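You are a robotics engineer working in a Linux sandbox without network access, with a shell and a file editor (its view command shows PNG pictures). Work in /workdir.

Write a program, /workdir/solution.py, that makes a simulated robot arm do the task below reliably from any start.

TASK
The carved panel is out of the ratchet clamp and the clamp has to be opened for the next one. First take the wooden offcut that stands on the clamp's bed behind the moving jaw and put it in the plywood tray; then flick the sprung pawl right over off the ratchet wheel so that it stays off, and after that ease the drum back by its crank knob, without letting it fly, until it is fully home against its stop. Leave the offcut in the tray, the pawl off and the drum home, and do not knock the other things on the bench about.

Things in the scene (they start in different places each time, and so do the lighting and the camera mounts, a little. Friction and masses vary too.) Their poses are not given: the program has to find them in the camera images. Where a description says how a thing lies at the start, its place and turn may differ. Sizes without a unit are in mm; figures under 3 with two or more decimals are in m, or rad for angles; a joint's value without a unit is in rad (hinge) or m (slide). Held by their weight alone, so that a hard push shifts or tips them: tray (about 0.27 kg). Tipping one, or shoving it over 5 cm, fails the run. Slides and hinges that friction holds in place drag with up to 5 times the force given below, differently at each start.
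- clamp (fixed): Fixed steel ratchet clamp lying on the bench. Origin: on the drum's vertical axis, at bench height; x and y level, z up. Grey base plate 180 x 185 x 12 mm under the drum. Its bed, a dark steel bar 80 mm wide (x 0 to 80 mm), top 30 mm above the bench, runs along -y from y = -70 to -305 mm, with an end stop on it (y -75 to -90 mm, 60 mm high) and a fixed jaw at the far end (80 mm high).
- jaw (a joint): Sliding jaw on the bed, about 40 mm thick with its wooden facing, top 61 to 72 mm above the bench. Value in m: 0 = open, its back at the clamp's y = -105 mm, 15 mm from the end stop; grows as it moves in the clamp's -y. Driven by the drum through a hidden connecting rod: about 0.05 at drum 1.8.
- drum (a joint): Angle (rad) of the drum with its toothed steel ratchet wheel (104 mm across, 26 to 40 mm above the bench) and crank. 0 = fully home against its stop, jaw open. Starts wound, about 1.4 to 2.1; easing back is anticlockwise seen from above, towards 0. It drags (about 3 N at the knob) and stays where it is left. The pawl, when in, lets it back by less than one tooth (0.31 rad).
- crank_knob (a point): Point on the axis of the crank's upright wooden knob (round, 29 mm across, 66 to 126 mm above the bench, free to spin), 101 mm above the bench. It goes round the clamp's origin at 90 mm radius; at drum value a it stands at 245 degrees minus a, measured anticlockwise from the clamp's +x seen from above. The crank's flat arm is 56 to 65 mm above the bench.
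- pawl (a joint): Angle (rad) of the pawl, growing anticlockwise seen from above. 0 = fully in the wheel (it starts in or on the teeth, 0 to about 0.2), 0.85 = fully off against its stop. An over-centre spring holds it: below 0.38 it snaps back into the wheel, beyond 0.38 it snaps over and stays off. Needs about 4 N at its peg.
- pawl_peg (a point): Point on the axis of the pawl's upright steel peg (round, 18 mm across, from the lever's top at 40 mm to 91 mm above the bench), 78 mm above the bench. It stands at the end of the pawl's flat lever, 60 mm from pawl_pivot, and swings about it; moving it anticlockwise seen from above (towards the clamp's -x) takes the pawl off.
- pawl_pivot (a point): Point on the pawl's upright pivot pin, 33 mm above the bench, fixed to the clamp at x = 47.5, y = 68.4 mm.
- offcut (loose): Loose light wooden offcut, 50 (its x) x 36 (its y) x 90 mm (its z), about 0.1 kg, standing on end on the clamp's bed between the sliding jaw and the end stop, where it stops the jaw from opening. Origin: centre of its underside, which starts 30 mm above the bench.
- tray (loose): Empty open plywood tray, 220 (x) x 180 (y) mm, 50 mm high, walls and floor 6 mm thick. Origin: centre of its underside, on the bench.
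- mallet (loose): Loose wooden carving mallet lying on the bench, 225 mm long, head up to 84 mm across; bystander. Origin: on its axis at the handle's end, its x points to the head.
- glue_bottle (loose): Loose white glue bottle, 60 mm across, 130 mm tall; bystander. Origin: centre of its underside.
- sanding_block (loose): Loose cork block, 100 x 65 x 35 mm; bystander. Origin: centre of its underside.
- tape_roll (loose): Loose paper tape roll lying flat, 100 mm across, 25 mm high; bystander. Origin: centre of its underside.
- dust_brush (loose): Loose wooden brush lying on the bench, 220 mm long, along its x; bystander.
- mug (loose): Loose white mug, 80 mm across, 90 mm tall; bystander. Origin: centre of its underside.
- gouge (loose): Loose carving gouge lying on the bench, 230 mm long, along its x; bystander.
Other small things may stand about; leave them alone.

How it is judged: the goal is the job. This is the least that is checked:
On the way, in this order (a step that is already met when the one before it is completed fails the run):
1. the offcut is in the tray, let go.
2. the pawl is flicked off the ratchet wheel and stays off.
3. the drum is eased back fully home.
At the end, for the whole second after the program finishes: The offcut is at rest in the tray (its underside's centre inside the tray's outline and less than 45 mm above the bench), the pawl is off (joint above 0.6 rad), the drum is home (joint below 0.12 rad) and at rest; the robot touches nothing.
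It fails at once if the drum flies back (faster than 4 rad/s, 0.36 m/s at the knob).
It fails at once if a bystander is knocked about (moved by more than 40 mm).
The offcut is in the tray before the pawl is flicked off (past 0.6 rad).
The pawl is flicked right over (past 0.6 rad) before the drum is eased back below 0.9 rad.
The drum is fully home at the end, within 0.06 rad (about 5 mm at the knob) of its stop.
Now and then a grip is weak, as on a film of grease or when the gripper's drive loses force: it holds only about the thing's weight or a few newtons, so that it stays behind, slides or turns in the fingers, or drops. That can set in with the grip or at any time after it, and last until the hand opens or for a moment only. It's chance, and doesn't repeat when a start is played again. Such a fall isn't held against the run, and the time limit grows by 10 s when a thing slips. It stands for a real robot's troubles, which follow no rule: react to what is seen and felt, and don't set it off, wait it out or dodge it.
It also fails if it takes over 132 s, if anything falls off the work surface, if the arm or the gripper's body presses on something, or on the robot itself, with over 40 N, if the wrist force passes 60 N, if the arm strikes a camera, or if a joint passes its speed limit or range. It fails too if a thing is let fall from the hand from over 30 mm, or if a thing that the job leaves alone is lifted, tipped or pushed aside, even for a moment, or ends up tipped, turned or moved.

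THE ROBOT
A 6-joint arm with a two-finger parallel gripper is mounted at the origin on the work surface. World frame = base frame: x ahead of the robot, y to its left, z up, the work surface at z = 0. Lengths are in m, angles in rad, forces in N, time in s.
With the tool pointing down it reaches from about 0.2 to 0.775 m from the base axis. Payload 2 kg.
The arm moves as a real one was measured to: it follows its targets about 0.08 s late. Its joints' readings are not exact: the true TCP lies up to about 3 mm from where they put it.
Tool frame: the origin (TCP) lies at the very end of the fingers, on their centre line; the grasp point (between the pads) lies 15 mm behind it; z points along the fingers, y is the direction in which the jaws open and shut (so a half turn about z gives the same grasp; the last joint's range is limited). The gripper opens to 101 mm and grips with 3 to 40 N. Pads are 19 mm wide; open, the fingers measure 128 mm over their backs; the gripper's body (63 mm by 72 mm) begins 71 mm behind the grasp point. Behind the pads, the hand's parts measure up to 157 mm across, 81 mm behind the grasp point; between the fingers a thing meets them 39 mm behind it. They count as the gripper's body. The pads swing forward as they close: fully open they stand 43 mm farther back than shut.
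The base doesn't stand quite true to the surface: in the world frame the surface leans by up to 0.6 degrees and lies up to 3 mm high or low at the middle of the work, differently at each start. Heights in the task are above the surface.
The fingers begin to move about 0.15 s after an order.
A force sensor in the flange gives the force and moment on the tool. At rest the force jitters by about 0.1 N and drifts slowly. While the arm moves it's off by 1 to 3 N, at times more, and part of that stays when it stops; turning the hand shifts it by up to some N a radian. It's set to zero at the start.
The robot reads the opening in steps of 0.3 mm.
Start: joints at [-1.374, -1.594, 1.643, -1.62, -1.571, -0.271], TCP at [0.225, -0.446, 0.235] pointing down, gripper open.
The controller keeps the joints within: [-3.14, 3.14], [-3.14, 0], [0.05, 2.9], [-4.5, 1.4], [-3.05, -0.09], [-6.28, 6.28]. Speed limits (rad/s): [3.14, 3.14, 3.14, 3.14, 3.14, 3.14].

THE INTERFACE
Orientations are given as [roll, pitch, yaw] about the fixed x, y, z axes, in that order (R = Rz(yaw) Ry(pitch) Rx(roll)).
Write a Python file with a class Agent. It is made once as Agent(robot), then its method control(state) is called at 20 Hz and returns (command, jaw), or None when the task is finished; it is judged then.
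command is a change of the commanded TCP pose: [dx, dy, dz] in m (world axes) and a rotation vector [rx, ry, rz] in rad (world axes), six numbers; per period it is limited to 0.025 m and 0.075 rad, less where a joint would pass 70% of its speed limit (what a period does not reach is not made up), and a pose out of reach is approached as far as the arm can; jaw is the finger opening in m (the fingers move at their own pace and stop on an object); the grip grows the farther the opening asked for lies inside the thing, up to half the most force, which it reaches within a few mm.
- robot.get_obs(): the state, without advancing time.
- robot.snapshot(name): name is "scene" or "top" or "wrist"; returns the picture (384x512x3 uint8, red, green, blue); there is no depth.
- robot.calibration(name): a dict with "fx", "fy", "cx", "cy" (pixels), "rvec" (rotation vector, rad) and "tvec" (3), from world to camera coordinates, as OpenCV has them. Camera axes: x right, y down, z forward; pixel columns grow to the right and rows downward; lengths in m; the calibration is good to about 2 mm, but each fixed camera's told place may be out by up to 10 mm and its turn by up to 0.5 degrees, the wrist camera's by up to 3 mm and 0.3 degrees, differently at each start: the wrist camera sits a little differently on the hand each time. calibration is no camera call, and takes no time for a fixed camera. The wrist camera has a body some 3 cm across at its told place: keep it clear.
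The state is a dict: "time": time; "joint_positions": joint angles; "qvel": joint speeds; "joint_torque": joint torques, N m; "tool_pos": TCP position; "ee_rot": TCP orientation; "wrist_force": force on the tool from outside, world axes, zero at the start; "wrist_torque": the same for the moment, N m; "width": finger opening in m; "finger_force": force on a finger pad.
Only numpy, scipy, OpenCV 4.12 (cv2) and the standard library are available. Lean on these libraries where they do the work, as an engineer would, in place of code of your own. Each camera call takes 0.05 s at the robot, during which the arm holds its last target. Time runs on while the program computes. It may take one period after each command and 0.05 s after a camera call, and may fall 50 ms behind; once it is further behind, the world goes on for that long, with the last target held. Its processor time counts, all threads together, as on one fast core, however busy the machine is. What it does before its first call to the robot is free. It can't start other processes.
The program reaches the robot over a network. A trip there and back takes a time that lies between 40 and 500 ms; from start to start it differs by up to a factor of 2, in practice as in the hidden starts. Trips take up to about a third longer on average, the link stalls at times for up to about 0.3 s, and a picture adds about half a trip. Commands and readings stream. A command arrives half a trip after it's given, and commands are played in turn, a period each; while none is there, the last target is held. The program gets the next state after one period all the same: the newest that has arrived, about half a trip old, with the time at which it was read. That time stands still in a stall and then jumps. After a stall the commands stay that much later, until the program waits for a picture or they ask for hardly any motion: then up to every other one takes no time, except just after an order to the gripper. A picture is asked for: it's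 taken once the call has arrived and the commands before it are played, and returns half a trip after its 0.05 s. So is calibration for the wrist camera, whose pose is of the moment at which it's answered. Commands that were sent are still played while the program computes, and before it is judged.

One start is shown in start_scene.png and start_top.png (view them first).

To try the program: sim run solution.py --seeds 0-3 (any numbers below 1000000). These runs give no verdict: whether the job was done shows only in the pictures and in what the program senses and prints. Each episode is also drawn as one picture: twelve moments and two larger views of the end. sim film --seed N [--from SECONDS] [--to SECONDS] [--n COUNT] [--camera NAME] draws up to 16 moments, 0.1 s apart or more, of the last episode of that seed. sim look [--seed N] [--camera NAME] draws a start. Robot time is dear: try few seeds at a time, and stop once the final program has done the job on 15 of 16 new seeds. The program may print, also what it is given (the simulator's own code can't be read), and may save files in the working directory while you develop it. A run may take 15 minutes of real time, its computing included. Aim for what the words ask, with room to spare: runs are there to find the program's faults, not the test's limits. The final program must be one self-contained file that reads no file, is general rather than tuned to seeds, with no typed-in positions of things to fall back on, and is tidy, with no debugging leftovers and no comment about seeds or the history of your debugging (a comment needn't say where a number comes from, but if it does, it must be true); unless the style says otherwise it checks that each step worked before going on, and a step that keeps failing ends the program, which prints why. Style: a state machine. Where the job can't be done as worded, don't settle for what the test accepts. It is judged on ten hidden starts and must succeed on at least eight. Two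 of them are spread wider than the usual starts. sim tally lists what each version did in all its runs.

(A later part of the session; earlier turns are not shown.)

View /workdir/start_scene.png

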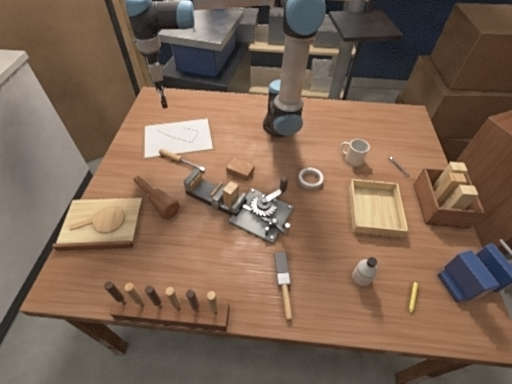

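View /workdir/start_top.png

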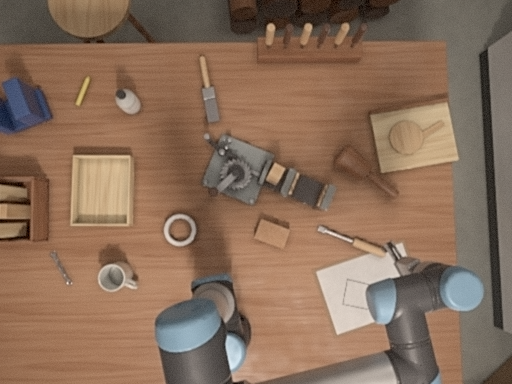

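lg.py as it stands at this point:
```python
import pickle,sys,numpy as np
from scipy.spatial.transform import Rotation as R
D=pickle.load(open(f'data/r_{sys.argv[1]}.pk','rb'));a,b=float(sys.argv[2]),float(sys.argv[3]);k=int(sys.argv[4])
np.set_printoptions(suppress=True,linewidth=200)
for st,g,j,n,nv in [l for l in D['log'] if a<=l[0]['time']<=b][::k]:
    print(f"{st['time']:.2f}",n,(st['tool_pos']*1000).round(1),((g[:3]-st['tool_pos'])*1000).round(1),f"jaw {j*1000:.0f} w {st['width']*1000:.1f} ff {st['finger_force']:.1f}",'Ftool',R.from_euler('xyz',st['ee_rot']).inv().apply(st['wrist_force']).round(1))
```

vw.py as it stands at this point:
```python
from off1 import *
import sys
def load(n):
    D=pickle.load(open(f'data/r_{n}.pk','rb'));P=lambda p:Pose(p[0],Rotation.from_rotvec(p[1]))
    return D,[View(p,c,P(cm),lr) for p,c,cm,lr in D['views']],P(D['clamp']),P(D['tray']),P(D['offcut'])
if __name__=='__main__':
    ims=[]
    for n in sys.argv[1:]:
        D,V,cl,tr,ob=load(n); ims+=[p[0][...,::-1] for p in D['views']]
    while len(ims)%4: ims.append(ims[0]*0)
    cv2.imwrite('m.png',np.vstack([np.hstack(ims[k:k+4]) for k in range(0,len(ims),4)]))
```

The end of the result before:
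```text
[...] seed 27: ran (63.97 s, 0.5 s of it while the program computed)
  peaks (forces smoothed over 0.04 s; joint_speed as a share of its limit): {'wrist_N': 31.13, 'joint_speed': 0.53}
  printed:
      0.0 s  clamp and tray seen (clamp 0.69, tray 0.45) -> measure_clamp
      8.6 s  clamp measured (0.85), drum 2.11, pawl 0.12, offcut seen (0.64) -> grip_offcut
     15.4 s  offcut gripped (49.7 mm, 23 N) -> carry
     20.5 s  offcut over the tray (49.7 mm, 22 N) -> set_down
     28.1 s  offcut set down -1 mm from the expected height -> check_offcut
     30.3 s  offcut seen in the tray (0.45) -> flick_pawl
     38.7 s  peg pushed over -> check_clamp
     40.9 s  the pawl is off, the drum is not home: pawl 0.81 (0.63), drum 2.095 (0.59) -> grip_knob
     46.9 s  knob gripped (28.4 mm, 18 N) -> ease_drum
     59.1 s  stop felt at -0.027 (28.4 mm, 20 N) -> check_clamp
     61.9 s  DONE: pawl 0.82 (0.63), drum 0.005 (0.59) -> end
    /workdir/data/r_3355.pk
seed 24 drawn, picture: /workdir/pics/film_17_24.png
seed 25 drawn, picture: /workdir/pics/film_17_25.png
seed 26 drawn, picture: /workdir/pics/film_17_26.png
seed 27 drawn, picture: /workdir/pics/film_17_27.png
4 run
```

```bash
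cd /workdir; python3 lg.py 3182 43.5 53 5; python3 lg.py 3182 59.5 66 8; python3 lg.py 3182 24 27.3 5; python3 lg.py 3355 46 59 12; python3 - <<'E'
from vw import *
rows=[]
for n in (3182,3607,3540,3355,3404,3625,3353,3454,3509,3613):
    D,V,cl,tr,ob=load(n); print(n,cl.position.round(4),cl.rotation.as_rotvec().round(4),tr.position.round(4))
    if len(rows)<4:
        c,m,a=fit_clamp(V[1:3],cl);print('   ',m.round(4),[(read_drum([v],cl)[0].round(3),read_pawl([v],cl)[0].round(3)) for v in V[1:3]])
        rows.append(np.hstack([draw(v,sets(cl,read_drum([v],cl)[0],read_pawl([v],cl)[0],None),1) for v in (V[1],V[2],V[3],V[-1])]))
cv2.imwrite('m.png',np.vstack(rows))
E
```

View /workdir/m.png

```text
43.50 grip_knob [492.8 117.5  97.9] [-0.   0.  -8.4] jaw 55 w 55.1 ff 0.0 Ftool [0.5 0.2 0.3]
43.75 grip_knob [492.7 117.5  91.2] [ 0.   0.  -2.6] jaw 55 w 55.1 ff 0.0 Ftool [0.2 0.2 0.1]
44.01 grip_knob [492.7 117.5  88.7] [ 0.  0. -0.] jaw 17 w 55.1 ff 0.0 Ftool [ 0.1  0.4 -0. ]
44.25 grip_knob [492.8 117.5  88.7] [0. 0. 0.] jaw 17 w 55.1 ff 0.0 Ftool [-0.1  0.1 -0.1]
44.51 grip_knob [492.8 117.5  88.7] [0. 0. 0.] jaw 17 w 40.3 ff 0.0 Ftool [0.1 0.2 0.1]
44.76 grip_knob [492.7 116.8  89. ] [ 0.1  0.7 -0.3] jaw 17 w 28.4 ff 17.8 Ftool [-1.   8.5 -9.3]
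45.01 ease_drum [492.7 116.8  89. ] [-0.1  0.4 -0.4] jaw 17 w 28.4 ff 17.8 Ftool [-0.9  8.2 -9.1]
45.26 ease_drum [492.7 116.7  89. ] [-0.9 -0.6 -0.4] jaw 17 w 28.4 ff 17.8 Ftool [-0.6  7.7 -8.4]
45.50 ease_drum [492.5 116.5  89.1] [-2.2 -2.3 -0.5] jaw 17 w 28.4 ff 17.4 Ftool [ 0.7  0.8 -4.7]
45.76 ease_drum [491.9 115.8  89.1] [-3.5 -4.4 -0.6] jaw 17 w 28.4 ff 18.0 Ftool [ 3.  -9.4  0.3]
46.01 ease_drum [490.2 113.4  89. ] [-4.1 -5.7 -0.7] jaw 17 w 28.4 ff 18.0 Ftool [ 3.5 -9.7 -0.1]
46.26 ease_drum [488.1 110.   89. ] [-4.5 -7.  -0.8] jaw 17 w 28.4 ff 18.1 Ftool [ 3.9 -9.6 -0.2]
46.51 ease_drum [485.7 105.8  88.9] [-4.7 -8.3 -0.9] jaw 17 w 28.4 ff 18.2 Ftool [  3.9 -10.3  -1.4]
46.76 ease_drum [483.2 100.7  88.8] [-4.7 -9.6 -1. ] jaw 17 w 28.4 ff 18.2 Ftool [ 4.1 -9.9 -2.8]
47.00 ease_drum [480.8  94.8  88.6] [ -4.4 -11.1  -1.1] jaw 17 w 28.4 ff 18.4 Ftool [ 5.  -9.6 -3.9]
47.25 ease_drum [478.5  87.9  88.5] [ -3.7 -12.3  -1.3] jaw 17 w 28.4 ff 18.5 Ftool [ 5.2 -9.1 -5.6]
47.50 ease_drum [476.7  80.2  88.4] [ -2.8 -13.3  -1.4] jaw 17 w 28.4 ff 18.7 Ftool [ 6.4 -9.5 -7.9]
47.75 ease_drum [475.6  71.8  88.2] [ -1.7 -14.1  -1.5] jaw 17 w 28.4 ff 18.9 Ftool [  5.5  -9.5 -10. ]
48.01 ease_drum [475.2  62.5  88.1] [ -0.4 -14.3  -1.6] jaw 17 w 28.4 ff 19.1 Ftool [  6.2  -9.2 -13.3]
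48.26 ease_drum [475.9  53.1  87.9] [  1.  -14.4  -1.8] jaw 17 w 28.4 ff 19.4 Ftool [  6.7  -8.8 -15.1]
48.50 ease_drum [477.5  43.9  87.8] [  2.4 -14.6  -1.9] jaw 17 w 28.4 ff 19.6 Ftool [  7.5  -9.1 -18.4]
48.76 ease_drum [480.4  34.2  87.7] [  3.7 -13.8  -2. ] jaw 17 w 28.4 ff 19.8 Ftool [  7.1  -8.5 -21. ]
49.01 ease_drum [484.2  25.1  87.6] [  4.8 -13.1  -2.2] jaw 17 w 28.4 ff 20.1 Ftool [  7.8  -9.2 -23.8]
49.23 ease_drum [488.4  17.4  87.5] [  6.3 -12.9  -2.2] jaw 17 w 28.4 ff 20.2 Ftool [  9.   -7.6 -25.4]
49.51 ease_drum [493.2  10.4  87.4] [  7.7 -12.6  -2.3] jaw 17 w 28.4 ff 20.3 Ftool [ 10.8  -7.7 -27. ]
49.76 ease_drum [495.4   7.6  87.4] [ 12.  -15.6  -2.4] jaw 17 w 28.4 ff 20.4 Ftool [ 11.  -8. -27.]
50.00 ease_drum [501.3   1.   87.4] [ 12.7 -13.8  -2.5] jaw 17 w 28.4 ff 20.5 Ftool [ 12.2  -8.3 -28.5]
50.25 ease_drum [507.7  -4.8  87.3] [ 12.6 -11.8  -2.5] jaw 17 w 28.4 ff 20.7 Ftool [ 13.4  -8.4 -31.4]
50.51 ease_drum [514.5  -9.9  87.3] [11.9 -9.8 -2.5] jaw 17 w 28.4 ff 20.9 Ftool [ 14.7  -7.2 -33.4]
50.76 ease_drum [520.9 -13.9  87.3] [11.  -8.1 -2.5] jaw 17 w 28.4 ff 21.0 Ftool [ 16.4  -8.3 -34.4]
51.01 ease_drum [527.  -17.   87.3] [ 9.8 -6.7 -2.5] jaw 17 w 28.4 ff 21.1 Ftool [ 15.7  -7.5 -35.2]
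51.26 ease_drum [532.6 -19.4  87.3] [ 8.2 -5.5 -2.6] jaw 17 w 28.4 ff 21.2 Ftool [ 18.   -7.6 -36.3]
51.51 ease_drum [537.5 -21.1  87.3] [ 3.9 -3.9 -2.6] jaw 55 w 28.4 ff 21.2 Ftool [ 17.9  -8.1 -36.3]
51.75 ease_drum [541.6 -22.2  87.4] [-0.1 -2.8 -2.6] jaw 55 w 28.4 ff 21.3 Ftool [ 19.1  -7.7 -37.5]
52.01 ease_drum [541.8 -24.6  85.6] [-0.3 -0.4 -0.8] jaw 55 w 35.5 ff 0.0 Ftool [-0.9  2.7 -0.5]
52.26 ease_drum [541.5 -25.   84.8] [ 0. -0. -0.] jaw 55 w 55.1 ff 0.0 Ftool [-0.6  2.8 -0.5]
52.51 check_clamp [541.5 -25.   84.8] [0.  0.  3.1] jaw 55 w 55.1 ff 0.0 Ftool [-0.7  2.8 -0.4]
52.76 check_clamp [541.4 -25.   84.9] [ 0.1 -0.  34.3] jaw 55 w 55.1 ff 0.0 Ftool [-0.7  2.6 -0.5]
59.52 grip_knob [541.2 -24.9  86.3] [ 0.  -0.  -1.6] jaw 55 w 55.1 ff 0.0 Ftool [-1.1  3.1 -0.4]
59.91 grip_knob [541.2 -24.9  84.8] [0. 0. 0.] jaw 17 w 55.1 ff 0.0 Ftool [-0.7  3.2  0.1]
60.32 grip_knob [541.9 -25.1  85.2] [-0.7  0.2 -0.4] jaw 17 w 28.4 ff 18.2 Ftool [-0.6  9.  -6.2]
60.72 ease_drum [542.  -25.2  85.3] [ 0.2 -0.  -0.5] jaw 17 w 28.4 ff 19.9 Ftool [-0.   7.7 -2. ]
61.11 ease_drum [542.6 -25.3  85.2] [ 4.2 -0.9 -0.4] jaw 17 w 28.4 ff 21.0 Ftool [ -1.5  -6.6 -12.2]
61.51 ease_drum [546.6 -26.1  85.2] [ 0.7 -0.1 -0.4] jaw 17 w 28.4 ff 21.1 Ftool [ -0.9  -7.5 -12.3]
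61.91 ease_drum [547.  -26.2  85.2] [ 0.8 -0.2 -0.4] jaw 17 w 28.4 ff 21.1 Ftool [ -1.   -7.3 -12.1]
62.32 ease_drum [547.5 -26.3  85.2] [ 1.  -0.2 -0.5] jaw 17 w 28.4 ff 21.1 Ftool [ -1.2  -7.4 -12.3]
62.71 ease_drum [548.2 -26.4  85.2] [ 1.  -0.2 -0.5] jaw 17 w 28.4 ff 21.1 Ftool [ -0.8  -7.7 -12.3]
63.12 ease_drum [549.  -26.6  85.3] [ 1.  -0.2 -0.5] jaw 17 w 28.4 ff 21.1 Ftool [ -0.4  -7.1 -12.2]
63.52 ease_drum [549.7 -26.7  85.3] [ 1.  -0.1 -0.5] jaw 17 w 28.4 ff 21.1 Ftool [ -0.5  -7.2 -11.9]
63.92 ease_drum [550.4 -26.8  85.3] [ 1.  -0.1 -0.5] jaw 17 w 28.4 ff 21.1 Ftool [ -0.3  -7.4 -12.4]
64.32 ease_drum [551.1 -26.9  85.3] [ 1.  -0.1 -0.5] jaw 17 w 28.4 ff 21.1 Ftool [ -1.4  -7.4 -12.5]
64.72 ease_drum [551.5 -27.   85.2] [ 1.3 -0.2 -0.4] jaw 17 w 28.4 ff 21.4 Ftool [ -0.8 -11.2 -15.1]
65.11 ease_drum [551.8 -27.   85.2] [ 1.1 -0.1 -0.4] jaw 55 w 28.4 ff 21.9 Ftool [ -1.1 -16.7 -18.9]
65.51 ease_drum [552.9 -27.1  84.8] [ 0. -0.  0.] jaw 55 w 55.1 ff 0.0 Ftool [-0.8  2.3  0.2]
65.91 check_clamp [552.9 -27.1  84.8] [ 0.  -0.  26.1] jaw 55 w 55.1 ff 0.0 Ftool [-1.   2.4  0.3]
24.03 set_down [459.1 433.3  67.3] [ 0.1  0.  -1.2] jaw 38 w 49.7 ff 20.4 Ftool [-1.4 -0.4  1. ]
24.29 set_down [459.1 433.3  66.3] [ 0.1  0.  -1.2] jaw 38 w 49.7 ff 20.4 Ftool [-1.3 -0.1  1. ]
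24.53 set_down [459.1 433.3  65.3] [ 0.1  0.  -1.2] jaw 38 w 49.7 ff 20.4 Ftool [-1.4 -0.1  1.2]
24.79 set_down [459.1 433.3  64.4] [ 0.1  0.  -1.2] jaw 38 w 49.7 ff 20.4 Ftool [-1.2 -0.3  0.8]
25.04 set_down [459.1 433.3  63.4] [ 0.1  0.1 -1.2] jaw 38 w 49.7 ff 20.4 Ftool [-1.2 -0.3  0.7]
25.28 set_down [459.1 433.3  62.5] [ 0.1  0.1 -1.2] jaw 38 w 49.7 ff 20.4 Ftool [-1.1 -0.4  1. ]
25.53 set_down [459.1 433.3  61.5] [ 0.1  0.  -1.2] jaw 38 w 49.7 ff 20.4 Ftool [-0.7 -0.2  1. ]
25.79 set_down [459.1 433.3  60.6] [ 0.1  0.1 -1.2] jaw 38 w 49.7 ff 20.4 Ftool [-1.4 -0.2  0.1]
26.04 set_down [459.1 433.3  59.6] [ 0.1  0.1 -1.2] jaw 38 w 49.7 ff 20.4 Ftool [-1.   0.   0.6]
26.28 set_down [459.2 433.4  59.1] [-0.  -0.   0.2] jaw 76 w 49.7 ff 20.9 Ftool [ 0.1  1.2 -4.5]
26.53 set_down [459.1 433.3  58.9] [0.1 0.  0.3] jaw 76 w 49.7 ff 20.4 Ftool [-1.3  0.   0.7]
26.79 set_down [459.2 433.3  59.2] [0. 0. 0.] jaw 76 w 70.7 ff 0.0 Ftool [-1.  -0.3 -0.9]
27.04 set_down [459.2 433.3  59.2] [ 0.  0. -0.] jaw 76 w 76.1 ff 0.0 Ftool [-0.9 -0.4 -0.3]
27.29 check_offcut [459.2 433.3  59.2] [ 0.   0.  15.8] jaw 76 w 76.1 ff 0.0 Ftool [-0.9 -0.6 -0.4]
46.02 grip_knob [476.6  87.8  88.9] [0. 0. 0.] jaw 17 w 55.1 ff 0.0 Ftool [-0.1  0.6 -0.4]
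46.62 grip_knob [476.6  87.8  88.9] [0. 0. 0.] jaw 17 w 32.1 ff 0.0 Ftool [-0.4  0.3 -0.5]
47.23 ease_drum [476.4  87.6  89.1] [-0.7 -0.2 -0.2] jaw 17 w 28.4 ff 18.0 Ftool [-1.2  6.5 -7.5]
47.83 ease_drum [475.8  87.2  89.2] [-5.6 -2.9 -0.5] jaw 17 w 28.4 ff 18.4 Ftool [ 1.3 -8.1  3.2]
48.42 ease_drum [469.4  83.5  89.1] [-9.  -6.1 -0.6] jaw 17 w 28.4 ff 18.4 Ftool [ 1.5 -9.1  2.1]
49.02 ease_drum [459.1  76.   88.9] [-10.7 -10.   -0.7] jaw 17 w 28.4 ff 18.4 Ftool [ 1.8 -9.5  1.2]
49.62 ease_drum [447.1  63.6  88.7] [-10.1 -14.3  -0.8] jaw 17 w 28.4 ff 18.6 Ftool [  2.4 -10.4   0.3]
50.22 ease_drum [436.3  46.   88.4] [ -7.2 -17.9  -0.9] jaw 17 w 28.4 ff 18.7 Ftool [  3.1 -11.1  -1.6]
50.82 ease_drum [429.3  24.5  88.1] [ -2.6 -19.6  -1. ] jaw 17 w 28.4 ff 19.0 Ftool [  4.  -11.2  -6.6]
51.42 ease_drum [428.    1.2  87.8] [  2.1 -18.8  -0.9] jaw 17 w 28.4 ff 19.3 Ftool [  4.4 -12.6 -10. ]
52.02 ease_drum [432.5 -21.1  87.7] [  5.5 -15.6  -0.9] jaw 17 w 28.4 ff 19.6 Ftool [  5.  -12.6 -12.6]
52.62 ease_drum [440.9 -39.   87.7] [  7.  -12.   -0.9] jaw 17 w 28.4 ff 19.7 Ftool [  6.8 -13.2 -13.5]
53.22 ease_drum [450.7 -52.1  87.7] [ 6.1 -7.9 -0.8] jaw 17 w 28.4 ff 19.8 Ftool [  8.1 -13.3 -15. ]
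53.82 ease_drum [459.1 -60.3  87.7] [ 3.4 -4.4 -0.8] jaw 17 w 28.4 ff 19.8 Ftool [  9.  -13.3 -15.9]
54.42 ease_drum [463.9 -64.1  87.7] [-0.  -1.6 -0.8] jaw 17 w 28.4 ff 19.8 Ftool [  9.8 -13.1 -15.9]
55.02 ease_drum [464.6 -64.7  87.7] [-0.4 -1.3 -0.9] jaw 17 w 28.4 ff 19.8 Ftool [  9.8 -13.2 -16.6]
55.62 ease_drum [465.3 -65.1  87.7] [-0.1 -1.5 -0.8] jaw 17 w 28.4 ff 19.8 Ftool [  9.7 -13.  -16.3]
56.22 ease_drum [466.1 -65.7  87.8] [-0.  -1.5 -0.8] jaw 17 w 28.4 ff 19.8 Ftool [  9.8 -13.1 -16.5]
56.83 ease_drum [467.  -66.3  87.8] [-0.1 -1.5 -0.8] jaw 17 w 28.4 ff 19.9 Ftool [  9.5 -13.4 -16.6]
57.42 ease_drum [467.9 -66.9  87.8] [-0.  -1.5 -0.8] jaw 17 w 28.4 ff 19.9 Ftool [  9.8 -13.6 -15.9]
58.02 ease_drum [468.5 -67.4  87.7] [ 0.2 -1.6 -0.8] jaw 17 w 28.4 ff 20.2 Ftool [  9.8 -17.1 -19.3]
58.62 ease_drum [468.7 -68.3  87.4] [ 0.1 -0.7 -0.4] jaw 55 w 32.4 ff 0.0 Ftool [ 1.2 -5.3  0.6]
3182 [ 5.645e-01  6.480e-02 -4.000e-04] [ 0.0288 -0.0128  0.2931] [0.4592 0.4333 0.0099]
    [-0.0007 -0.0002 -0.0001 -0.0004  0.0015  0.0007] [(np.float64(2.095), np.float64(0.125)), (np.float64(2.08), np.float64(0.105))]
3607 [ 5.126e-01  7.600e-02 -5.000e-04] [-0.0068  0.0048  0.0935] [ 0.4678  0.4119 -0.0027]
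    [-0.0003 -0.0002 -0.0001 -0.0005  0.0007  0.0004] [(np.float64(1.64), np.float64(0.065)), (np.float64(1.64), np.float64(0.025))]
3540 [ 0.5886 -0.024  -0.0027] [ 0.0007  0.0029 -0.0643] [ 0.5001  0.4383 -0.0021]
    [-0.0007 -0.0001  0.     -0.0002  0.0013  0.0007] [(np.float64(2.07), np.float64(0.13)), (np.float64(2.065), np.float64(0.12))]
3355 [0.5181 0.0083 0.0007] [ 0.0132 -0.0159 -0.15  ] [0.522  0.4295 0.0058]
    [-0.0005 -0.     -0.     -0.0001  0.001   0.0005] [(np.float64(2.09), np.float64(0.12)), (np.float64(2.105), np.float64(0.115))]
3404 [ 0.5232 -0.0524 -0.0023] [ 0.0207 -0.021   0.1035] [0.5744 0.3745 0.008 ]
3625 [ 0.5868 -0.0466 -0.0006] [ 1.900e-03 -3.000e-04  3.628e-01] [5.771e-01 3.447e-01 2.000e-04]
3353 [ 0.5357  0.0858 -0.0032] [ 0.0271 -0.0009 -0.0919] [0.4935 0.3518 0.0039]
3454 [0.4975 0.043  0.002 ] [ 0.0051 -0.0001  0.0916] [0.4547 0.3079 0.0034]
3509 [0.5524 0.1488 0.0012] [ 0.0166 -0.0208  0.0619] [0.545  0.4159 0.0056]
3613 [ 0.5603  0.1266 -0.0015] [ 0.0025 -0.0037  0.0462] [ 0.3444  0.34   -0.0018]
```

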